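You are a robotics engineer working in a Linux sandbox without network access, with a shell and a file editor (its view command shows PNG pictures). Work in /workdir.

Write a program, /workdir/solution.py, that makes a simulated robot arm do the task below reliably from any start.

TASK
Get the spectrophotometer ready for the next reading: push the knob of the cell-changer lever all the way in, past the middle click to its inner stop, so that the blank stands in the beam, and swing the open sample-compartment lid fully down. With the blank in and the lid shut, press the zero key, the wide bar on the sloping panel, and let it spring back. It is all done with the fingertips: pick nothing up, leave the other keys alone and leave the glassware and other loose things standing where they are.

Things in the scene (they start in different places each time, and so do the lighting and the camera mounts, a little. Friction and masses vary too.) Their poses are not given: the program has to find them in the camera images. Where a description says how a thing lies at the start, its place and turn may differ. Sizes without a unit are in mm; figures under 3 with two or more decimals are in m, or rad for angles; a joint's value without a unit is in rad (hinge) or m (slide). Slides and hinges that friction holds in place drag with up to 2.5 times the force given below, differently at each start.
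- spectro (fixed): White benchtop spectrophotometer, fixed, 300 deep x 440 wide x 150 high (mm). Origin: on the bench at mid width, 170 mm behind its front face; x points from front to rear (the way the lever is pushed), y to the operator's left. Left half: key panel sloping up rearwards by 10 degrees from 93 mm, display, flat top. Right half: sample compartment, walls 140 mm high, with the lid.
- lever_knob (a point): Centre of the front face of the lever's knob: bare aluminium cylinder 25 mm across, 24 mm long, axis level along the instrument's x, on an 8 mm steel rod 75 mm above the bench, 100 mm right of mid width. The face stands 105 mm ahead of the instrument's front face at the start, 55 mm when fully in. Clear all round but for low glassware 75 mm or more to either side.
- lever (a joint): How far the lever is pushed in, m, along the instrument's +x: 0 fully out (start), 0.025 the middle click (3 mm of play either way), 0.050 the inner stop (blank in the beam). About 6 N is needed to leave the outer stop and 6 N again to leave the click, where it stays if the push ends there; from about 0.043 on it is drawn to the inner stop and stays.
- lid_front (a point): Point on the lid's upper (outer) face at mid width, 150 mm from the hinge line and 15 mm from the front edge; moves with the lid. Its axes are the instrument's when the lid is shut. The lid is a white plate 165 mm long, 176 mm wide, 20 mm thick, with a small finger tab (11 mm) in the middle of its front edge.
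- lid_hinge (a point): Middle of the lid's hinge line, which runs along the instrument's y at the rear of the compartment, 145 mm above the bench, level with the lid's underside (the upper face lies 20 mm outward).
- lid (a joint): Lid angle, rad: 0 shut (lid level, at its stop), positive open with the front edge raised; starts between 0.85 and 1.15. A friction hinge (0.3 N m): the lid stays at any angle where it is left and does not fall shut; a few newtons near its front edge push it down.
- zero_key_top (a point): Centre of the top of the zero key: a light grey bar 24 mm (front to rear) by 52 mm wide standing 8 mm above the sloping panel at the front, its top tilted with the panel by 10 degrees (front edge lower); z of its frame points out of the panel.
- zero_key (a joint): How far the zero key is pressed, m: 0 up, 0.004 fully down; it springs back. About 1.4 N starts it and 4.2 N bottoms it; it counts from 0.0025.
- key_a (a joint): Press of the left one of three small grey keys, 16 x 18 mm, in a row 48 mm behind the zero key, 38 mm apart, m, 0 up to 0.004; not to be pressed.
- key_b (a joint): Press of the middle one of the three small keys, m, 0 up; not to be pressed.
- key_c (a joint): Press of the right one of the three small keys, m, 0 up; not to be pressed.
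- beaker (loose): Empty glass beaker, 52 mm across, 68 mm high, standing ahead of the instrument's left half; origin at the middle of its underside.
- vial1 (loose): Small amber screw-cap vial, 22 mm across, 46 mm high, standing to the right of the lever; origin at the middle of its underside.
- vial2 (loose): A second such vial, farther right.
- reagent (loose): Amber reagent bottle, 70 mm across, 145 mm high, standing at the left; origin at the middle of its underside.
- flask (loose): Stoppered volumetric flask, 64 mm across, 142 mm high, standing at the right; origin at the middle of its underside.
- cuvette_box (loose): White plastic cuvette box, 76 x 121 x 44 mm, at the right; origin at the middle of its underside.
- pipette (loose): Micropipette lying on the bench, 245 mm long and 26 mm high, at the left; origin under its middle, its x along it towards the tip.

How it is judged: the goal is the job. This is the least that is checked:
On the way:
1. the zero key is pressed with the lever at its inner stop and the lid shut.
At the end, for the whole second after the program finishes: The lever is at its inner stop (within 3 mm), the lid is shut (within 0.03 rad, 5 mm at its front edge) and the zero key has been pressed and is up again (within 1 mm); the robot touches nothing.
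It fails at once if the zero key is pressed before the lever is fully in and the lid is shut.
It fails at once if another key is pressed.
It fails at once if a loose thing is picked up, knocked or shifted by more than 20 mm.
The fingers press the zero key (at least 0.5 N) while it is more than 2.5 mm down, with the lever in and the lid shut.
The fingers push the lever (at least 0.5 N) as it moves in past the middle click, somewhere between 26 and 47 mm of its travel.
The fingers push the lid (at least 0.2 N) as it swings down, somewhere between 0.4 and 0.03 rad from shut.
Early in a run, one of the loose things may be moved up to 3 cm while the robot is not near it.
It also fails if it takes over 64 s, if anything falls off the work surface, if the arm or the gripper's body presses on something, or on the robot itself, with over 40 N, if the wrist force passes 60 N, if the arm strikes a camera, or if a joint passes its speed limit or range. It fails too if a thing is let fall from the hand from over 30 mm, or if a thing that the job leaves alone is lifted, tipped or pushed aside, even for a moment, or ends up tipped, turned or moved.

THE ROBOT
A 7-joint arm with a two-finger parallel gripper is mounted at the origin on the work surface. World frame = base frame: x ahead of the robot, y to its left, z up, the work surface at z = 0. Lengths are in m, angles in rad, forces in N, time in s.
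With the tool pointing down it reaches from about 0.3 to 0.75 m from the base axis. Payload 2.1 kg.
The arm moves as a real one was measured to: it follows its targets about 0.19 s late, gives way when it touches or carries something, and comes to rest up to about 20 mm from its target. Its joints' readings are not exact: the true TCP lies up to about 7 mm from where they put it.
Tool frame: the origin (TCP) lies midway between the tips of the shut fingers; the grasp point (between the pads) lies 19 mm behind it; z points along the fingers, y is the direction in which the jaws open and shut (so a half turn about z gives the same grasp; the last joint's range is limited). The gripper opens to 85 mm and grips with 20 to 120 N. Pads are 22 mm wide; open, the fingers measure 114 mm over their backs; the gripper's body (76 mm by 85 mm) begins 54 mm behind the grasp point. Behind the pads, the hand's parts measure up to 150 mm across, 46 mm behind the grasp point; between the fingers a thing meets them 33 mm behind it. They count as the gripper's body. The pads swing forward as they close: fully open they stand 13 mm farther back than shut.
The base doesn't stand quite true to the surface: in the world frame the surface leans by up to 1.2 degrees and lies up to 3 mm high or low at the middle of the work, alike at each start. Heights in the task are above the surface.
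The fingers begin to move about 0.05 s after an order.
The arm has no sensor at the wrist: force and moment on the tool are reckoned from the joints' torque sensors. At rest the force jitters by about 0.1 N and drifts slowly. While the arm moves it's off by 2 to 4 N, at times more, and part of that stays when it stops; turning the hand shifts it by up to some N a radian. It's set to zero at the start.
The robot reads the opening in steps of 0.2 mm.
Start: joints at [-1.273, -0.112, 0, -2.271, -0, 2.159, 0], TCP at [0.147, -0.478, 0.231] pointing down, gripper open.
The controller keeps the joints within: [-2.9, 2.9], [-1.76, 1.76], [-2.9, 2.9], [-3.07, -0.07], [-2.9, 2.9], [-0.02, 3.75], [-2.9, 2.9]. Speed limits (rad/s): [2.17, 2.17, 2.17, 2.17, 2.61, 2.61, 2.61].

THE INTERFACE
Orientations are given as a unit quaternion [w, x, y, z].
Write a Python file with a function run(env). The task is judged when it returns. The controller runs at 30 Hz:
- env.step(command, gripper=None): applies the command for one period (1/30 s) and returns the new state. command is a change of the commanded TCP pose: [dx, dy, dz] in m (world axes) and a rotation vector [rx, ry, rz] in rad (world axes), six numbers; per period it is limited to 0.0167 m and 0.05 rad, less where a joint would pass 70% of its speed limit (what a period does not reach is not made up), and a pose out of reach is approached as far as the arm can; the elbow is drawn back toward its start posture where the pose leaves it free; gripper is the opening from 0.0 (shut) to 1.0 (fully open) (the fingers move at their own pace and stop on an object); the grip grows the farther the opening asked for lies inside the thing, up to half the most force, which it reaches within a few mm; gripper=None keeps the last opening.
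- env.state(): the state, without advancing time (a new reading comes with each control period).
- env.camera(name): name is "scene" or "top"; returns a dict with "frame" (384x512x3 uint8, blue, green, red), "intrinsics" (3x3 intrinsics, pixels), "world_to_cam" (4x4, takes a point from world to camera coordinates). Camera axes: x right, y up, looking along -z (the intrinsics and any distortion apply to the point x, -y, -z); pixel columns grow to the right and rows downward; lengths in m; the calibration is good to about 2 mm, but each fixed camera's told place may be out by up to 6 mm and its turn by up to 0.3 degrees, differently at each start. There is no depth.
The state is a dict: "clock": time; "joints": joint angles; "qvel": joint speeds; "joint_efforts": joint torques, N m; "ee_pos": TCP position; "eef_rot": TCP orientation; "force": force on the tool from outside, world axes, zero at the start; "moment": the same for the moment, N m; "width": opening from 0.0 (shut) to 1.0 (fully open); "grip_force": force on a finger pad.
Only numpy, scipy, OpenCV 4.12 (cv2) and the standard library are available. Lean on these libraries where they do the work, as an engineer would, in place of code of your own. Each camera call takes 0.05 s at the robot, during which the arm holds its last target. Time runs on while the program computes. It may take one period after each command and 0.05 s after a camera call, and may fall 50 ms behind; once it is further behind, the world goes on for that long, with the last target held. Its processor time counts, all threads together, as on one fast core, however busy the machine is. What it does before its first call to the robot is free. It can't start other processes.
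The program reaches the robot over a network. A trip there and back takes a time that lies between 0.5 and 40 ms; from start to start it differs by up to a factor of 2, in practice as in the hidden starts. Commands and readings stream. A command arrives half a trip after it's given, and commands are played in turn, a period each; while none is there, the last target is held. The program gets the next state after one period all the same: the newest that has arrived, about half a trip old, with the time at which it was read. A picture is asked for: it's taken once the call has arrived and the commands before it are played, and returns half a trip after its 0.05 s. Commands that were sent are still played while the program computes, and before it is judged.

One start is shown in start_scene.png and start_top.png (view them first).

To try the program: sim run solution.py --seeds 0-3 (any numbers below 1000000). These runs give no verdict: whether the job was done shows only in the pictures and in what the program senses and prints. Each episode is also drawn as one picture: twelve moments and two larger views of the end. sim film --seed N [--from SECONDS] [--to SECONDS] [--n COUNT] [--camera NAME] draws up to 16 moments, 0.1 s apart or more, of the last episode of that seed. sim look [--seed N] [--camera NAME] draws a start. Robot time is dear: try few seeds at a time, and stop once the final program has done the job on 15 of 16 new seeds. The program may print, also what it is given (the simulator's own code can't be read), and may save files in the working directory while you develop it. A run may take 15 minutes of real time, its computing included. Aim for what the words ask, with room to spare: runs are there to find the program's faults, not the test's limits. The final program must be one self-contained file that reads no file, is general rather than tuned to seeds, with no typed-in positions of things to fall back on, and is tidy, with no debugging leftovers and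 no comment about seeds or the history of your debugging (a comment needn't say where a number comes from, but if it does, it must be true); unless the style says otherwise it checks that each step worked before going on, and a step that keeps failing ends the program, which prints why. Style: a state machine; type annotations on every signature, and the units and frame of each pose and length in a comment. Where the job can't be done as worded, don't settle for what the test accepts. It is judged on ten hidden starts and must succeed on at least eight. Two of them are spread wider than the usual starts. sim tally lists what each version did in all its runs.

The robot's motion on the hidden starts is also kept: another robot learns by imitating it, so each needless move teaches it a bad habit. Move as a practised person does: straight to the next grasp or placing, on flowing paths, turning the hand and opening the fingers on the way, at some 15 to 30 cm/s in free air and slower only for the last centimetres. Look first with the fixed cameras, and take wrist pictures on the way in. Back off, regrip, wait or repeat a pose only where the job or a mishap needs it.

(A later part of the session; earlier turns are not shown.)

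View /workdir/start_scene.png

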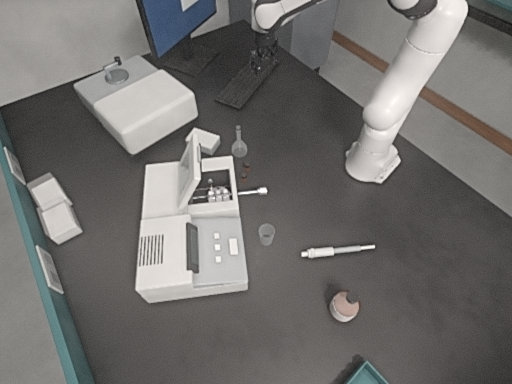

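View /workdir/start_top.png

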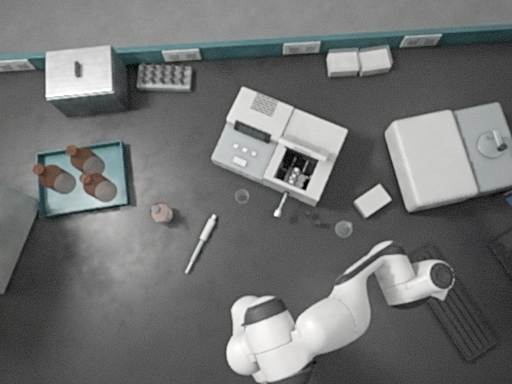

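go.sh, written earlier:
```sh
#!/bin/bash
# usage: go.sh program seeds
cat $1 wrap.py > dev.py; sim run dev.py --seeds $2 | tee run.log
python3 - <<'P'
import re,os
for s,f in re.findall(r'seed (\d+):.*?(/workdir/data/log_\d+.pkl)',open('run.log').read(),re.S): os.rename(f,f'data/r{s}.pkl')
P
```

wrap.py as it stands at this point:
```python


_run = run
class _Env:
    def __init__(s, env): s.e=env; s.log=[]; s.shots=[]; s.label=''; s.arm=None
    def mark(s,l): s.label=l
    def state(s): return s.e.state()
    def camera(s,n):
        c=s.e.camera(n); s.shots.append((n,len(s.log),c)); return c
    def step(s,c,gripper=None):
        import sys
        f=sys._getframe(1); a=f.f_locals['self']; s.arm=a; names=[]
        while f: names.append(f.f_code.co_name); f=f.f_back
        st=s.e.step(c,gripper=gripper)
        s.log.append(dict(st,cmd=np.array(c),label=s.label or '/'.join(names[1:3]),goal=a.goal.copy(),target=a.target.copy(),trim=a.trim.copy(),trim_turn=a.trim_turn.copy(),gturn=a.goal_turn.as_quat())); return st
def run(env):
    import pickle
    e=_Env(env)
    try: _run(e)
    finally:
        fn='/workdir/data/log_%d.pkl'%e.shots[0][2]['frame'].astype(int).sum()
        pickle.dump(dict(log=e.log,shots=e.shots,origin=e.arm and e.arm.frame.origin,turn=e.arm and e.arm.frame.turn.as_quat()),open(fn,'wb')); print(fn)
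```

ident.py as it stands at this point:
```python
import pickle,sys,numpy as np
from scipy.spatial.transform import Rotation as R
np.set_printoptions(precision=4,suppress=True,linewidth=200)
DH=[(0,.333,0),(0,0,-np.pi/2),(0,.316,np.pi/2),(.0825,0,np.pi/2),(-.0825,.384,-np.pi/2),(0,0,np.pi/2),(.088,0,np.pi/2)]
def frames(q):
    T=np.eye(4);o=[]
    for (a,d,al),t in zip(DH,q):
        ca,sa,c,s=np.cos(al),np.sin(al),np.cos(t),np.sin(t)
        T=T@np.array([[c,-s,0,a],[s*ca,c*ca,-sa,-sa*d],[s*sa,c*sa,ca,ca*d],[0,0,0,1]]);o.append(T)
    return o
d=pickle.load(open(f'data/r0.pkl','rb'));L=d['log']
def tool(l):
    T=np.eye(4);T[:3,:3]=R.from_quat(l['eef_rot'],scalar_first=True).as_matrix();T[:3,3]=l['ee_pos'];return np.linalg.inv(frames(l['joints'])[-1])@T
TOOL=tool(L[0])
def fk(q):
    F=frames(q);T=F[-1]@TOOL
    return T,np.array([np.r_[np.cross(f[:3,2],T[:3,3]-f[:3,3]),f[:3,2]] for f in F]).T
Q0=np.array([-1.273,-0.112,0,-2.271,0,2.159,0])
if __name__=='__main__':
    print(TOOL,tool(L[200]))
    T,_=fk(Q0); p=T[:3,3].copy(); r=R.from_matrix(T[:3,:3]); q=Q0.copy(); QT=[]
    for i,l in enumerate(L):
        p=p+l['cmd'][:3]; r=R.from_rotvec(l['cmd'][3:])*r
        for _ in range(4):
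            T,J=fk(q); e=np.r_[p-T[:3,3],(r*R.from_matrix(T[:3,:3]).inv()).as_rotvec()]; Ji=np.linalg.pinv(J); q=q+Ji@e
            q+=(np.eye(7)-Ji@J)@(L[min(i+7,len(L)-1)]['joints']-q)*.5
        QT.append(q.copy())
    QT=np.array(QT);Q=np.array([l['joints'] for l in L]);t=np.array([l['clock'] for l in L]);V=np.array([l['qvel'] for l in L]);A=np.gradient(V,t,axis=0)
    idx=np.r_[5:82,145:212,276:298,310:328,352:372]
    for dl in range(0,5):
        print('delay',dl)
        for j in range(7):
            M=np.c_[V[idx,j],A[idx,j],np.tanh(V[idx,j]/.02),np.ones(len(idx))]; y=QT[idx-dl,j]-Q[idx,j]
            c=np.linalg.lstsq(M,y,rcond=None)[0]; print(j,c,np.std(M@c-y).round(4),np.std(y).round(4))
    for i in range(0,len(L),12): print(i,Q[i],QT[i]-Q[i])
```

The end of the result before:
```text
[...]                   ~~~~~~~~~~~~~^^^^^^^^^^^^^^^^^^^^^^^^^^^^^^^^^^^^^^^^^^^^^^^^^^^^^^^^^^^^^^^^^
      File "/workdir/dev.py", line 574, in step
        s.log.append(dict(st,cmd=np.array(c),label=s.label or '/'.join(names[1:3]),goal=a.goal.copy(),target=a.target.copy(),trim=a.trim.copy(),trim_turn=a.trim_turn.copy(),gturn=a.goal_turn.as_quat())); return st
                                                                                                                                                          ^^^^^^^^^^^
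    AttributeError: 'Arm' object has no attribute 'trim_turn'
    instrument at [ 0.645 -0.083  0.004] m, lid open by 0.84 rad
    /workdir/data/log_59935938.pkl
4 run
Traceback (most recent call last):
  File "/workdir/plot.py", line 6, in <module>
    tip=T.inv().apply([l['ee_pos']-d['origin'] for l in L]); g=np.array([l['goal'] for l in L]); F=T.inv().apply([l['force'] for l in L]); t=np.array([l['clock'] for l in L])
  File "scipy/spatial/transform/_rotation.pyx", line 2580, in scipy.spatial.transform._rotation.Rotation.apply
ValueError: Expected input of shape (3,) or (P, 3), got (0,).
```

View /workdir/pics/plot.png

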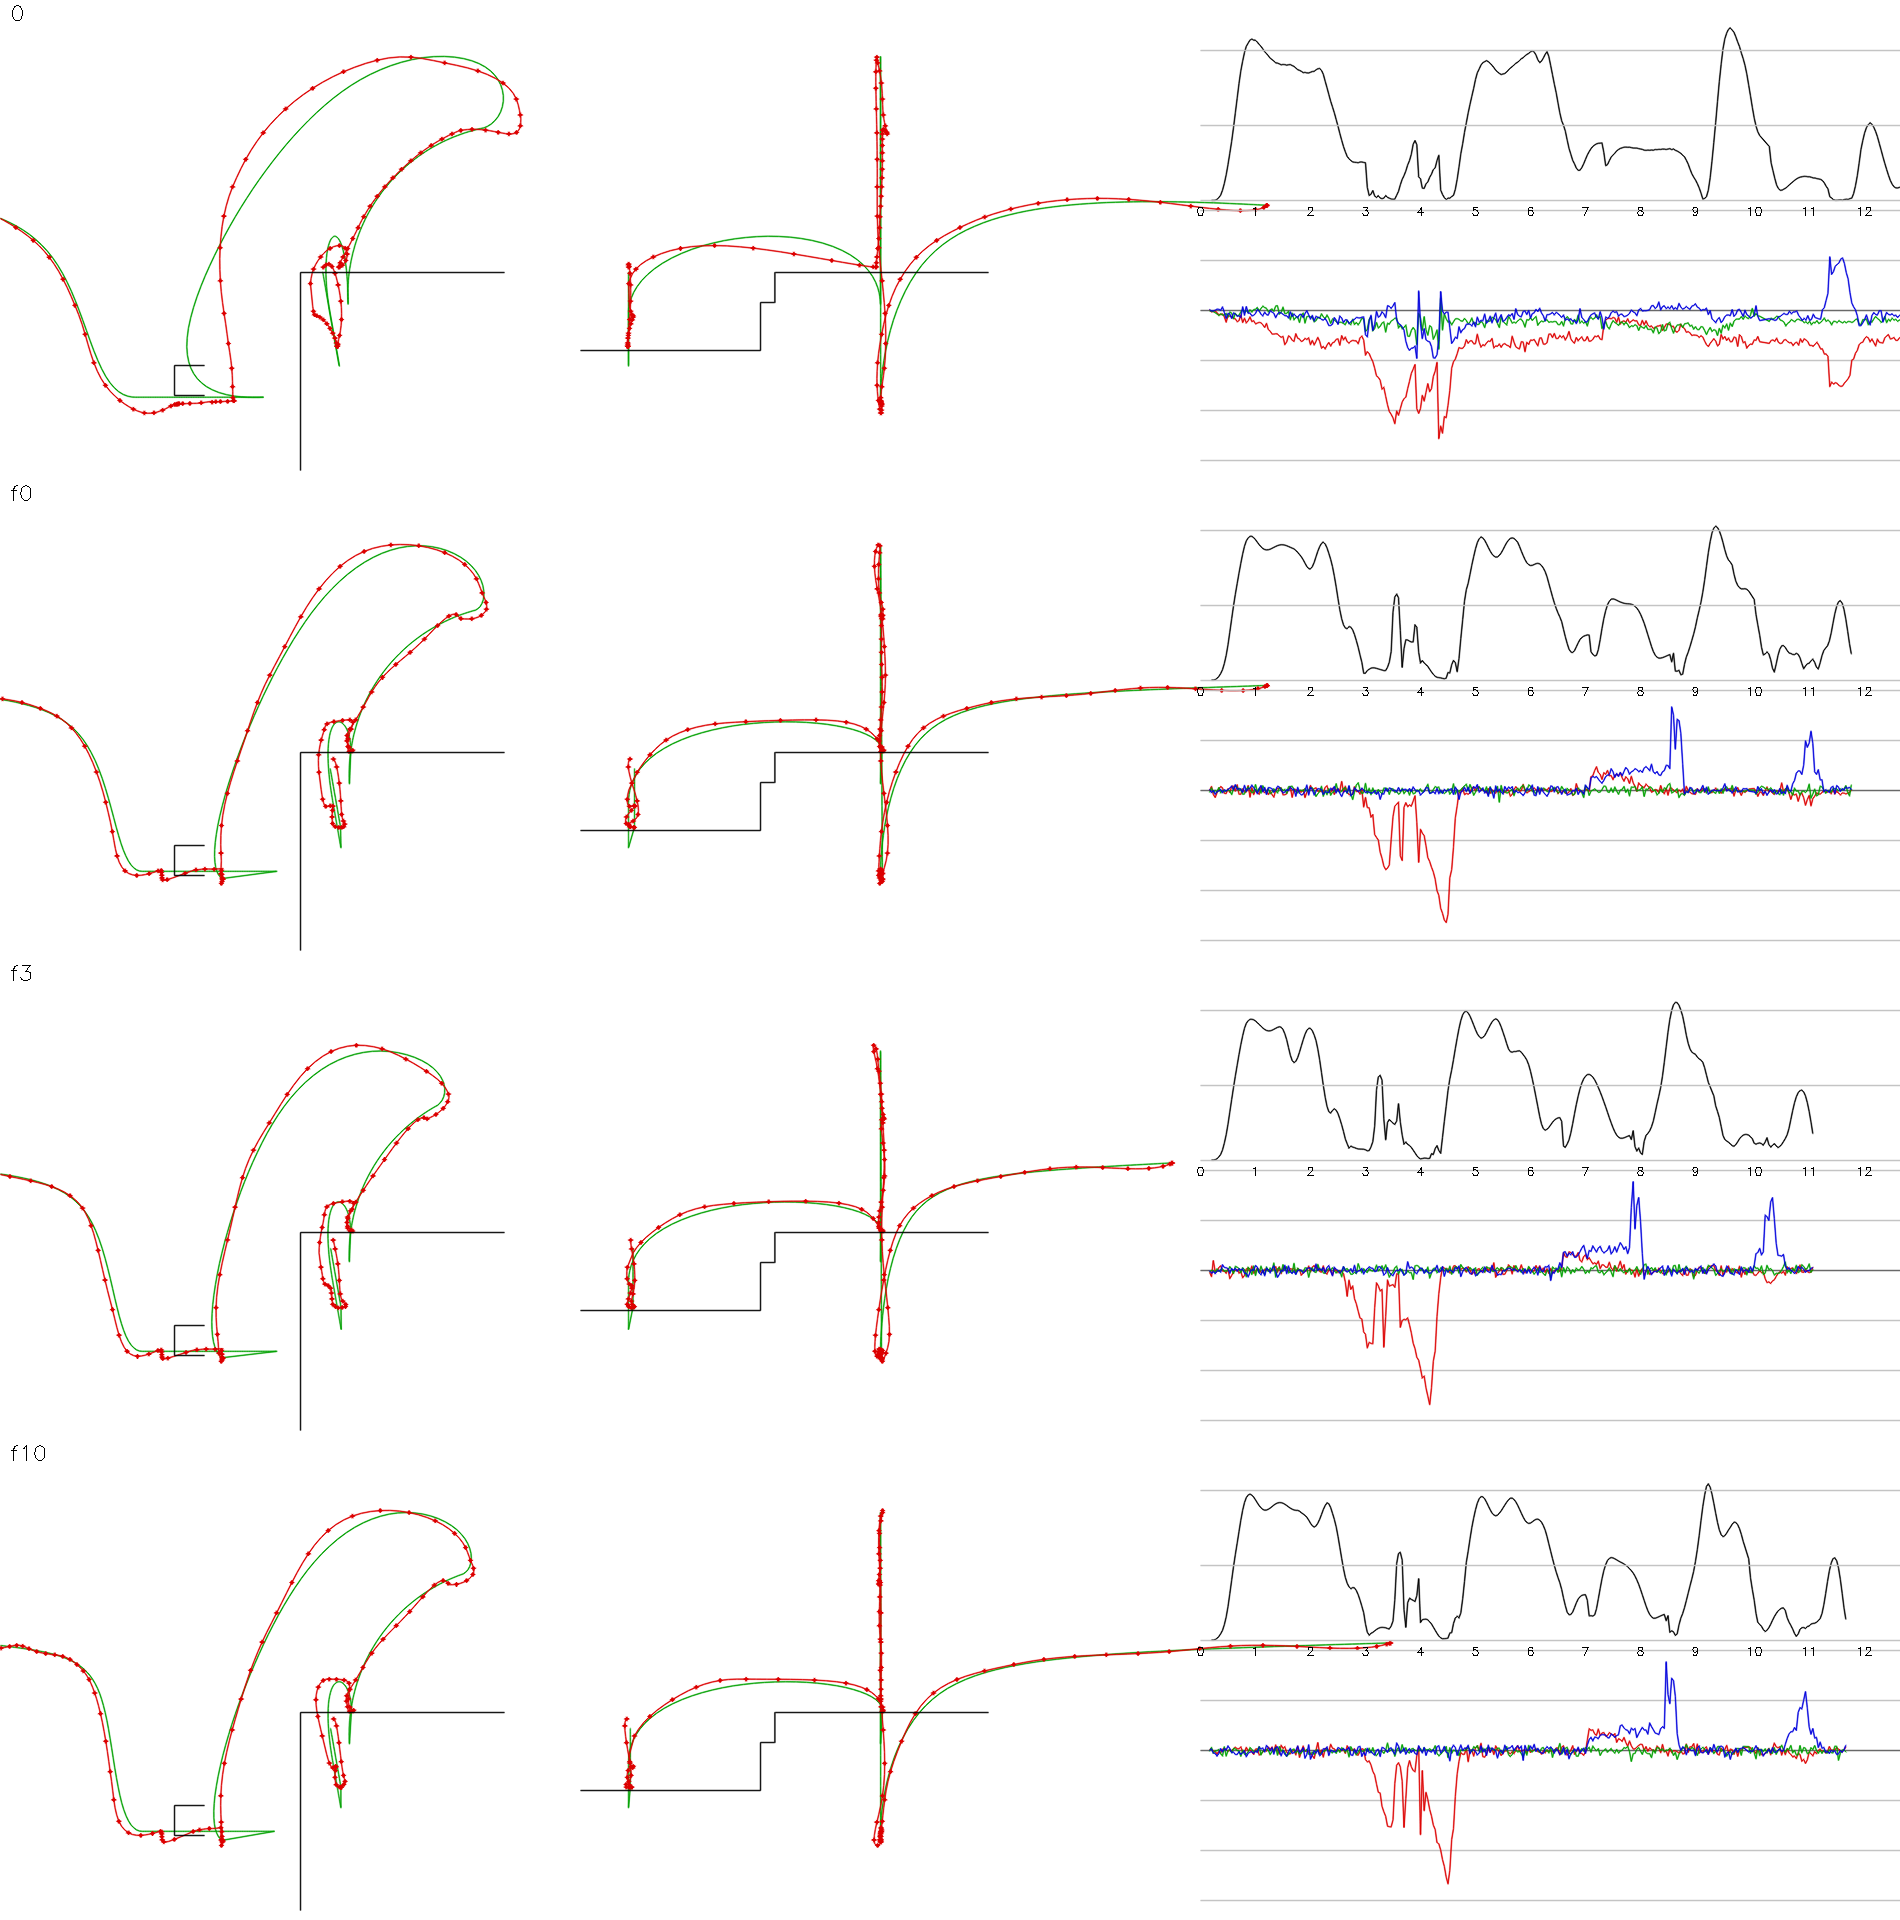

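```bash
cd /workdir; export OMP_NUM_THREADS=1 OPENBLAS_NUM_THREADS=1
sed -i 's/trim=a.trim.copy(),trim_turn=a.trim_turn.copy()/trim=a.trim[:3].copy()/' wrap.py
sed -i 's/^TOOL=tool(L\[0\])/TOOL=np.eye(4);TOOL[2,3]=.2804/' ident.py
./go.sh solution.py 0-3; python3 plot.py 0 1 2 3
```

View /workdir/pics/plot.png

```text
seed 0: ran (13.37 s)
  peaks (forces smoothed over 0.04 s; joint_speed as a share of its limit): {'wrist_N': 29.5, 'joint_speed': 0.4}
  printed:
    instrument at [ 0.702 -0.009  0.006] m, lid open by 1.08 rad
    lever at its stop, felt +9.3 mm from where it was seen
    lid at its stop, felt +0.6 mm from where it was seen
    zero key at its stop, felt +2.7 mm from where it was expected
    done: lever in, lid shut, zero key pressed and let go
    /workdir/data/log_65583266.pkl
seed 1: ran (13.07 s)
  peaks (forces smoothed over 0.04 s; joint_speed as a share of its limit): {'wrist_N': 27.72, 'joint_speed': 0.4}
  printed:
    instrument at [0.73  0.01  0.003] m, lid open by 0.94 rad
    lever at its stop, felt +5.5 mm from where it was seen
    lid at its stop, felt +4.2 mm from where it was seen
    zero key at its stop, felt +2.4 mm from where it was expected
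    done: lever in, lid shut, zero key pressed and let go
    /workdir/data/log_63169043.pkl
seed 2: ran (13.27 s)
  peaks (forces smoothed over 0.04 s; joint_speed as a share of its limit): {'wrist_N': 29.89, 'joint_speed': 0.38}
  printed:
    instrument at [0.715 0.009 0.003] m, lid open by 1.00 rad
    lever at its stop, felt +6.6 mm from where it was seen
    lid at its stop, felt +3.9 mm from where it was seen
    zero key at its stop, felt +2.7 mm from where it was expected
    done: lever in, lid shut, zero key pressed and let go
    /workdir/data/log_63667472.pkl
seed 3: ran (12.42 s)
  peaks (forces smoothed over 0.04 s; joint_speed as a share of its limit): {'wrist_N': 28.82, 'joint_speed': 0.34}
  printed:
    instrument at [ 0.645 -0.083  0.004] m, lid open by 0.84 rad
    lever at its stop, felt +4.5 mm from where it was seen
    lid at its stop, felt +1.8 mm from where it was seen
    zero key at its stop, felt +3.1 mm from where it was expected
    done: lever in, lid shut, zero key pressed and let go
    /workdir/data/log_59935938.pkl
seed 0 drawn, picture: /workdir/pics/film_29_0.png
seed 1 drawn, picture: /workdir/pics/film_29_1.png
seed 2 drawn, picture: /workdir/pics/film_29_2.png
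seed 3 drawn, picture: /workdir/pics/film_29_3.png
4 run
```

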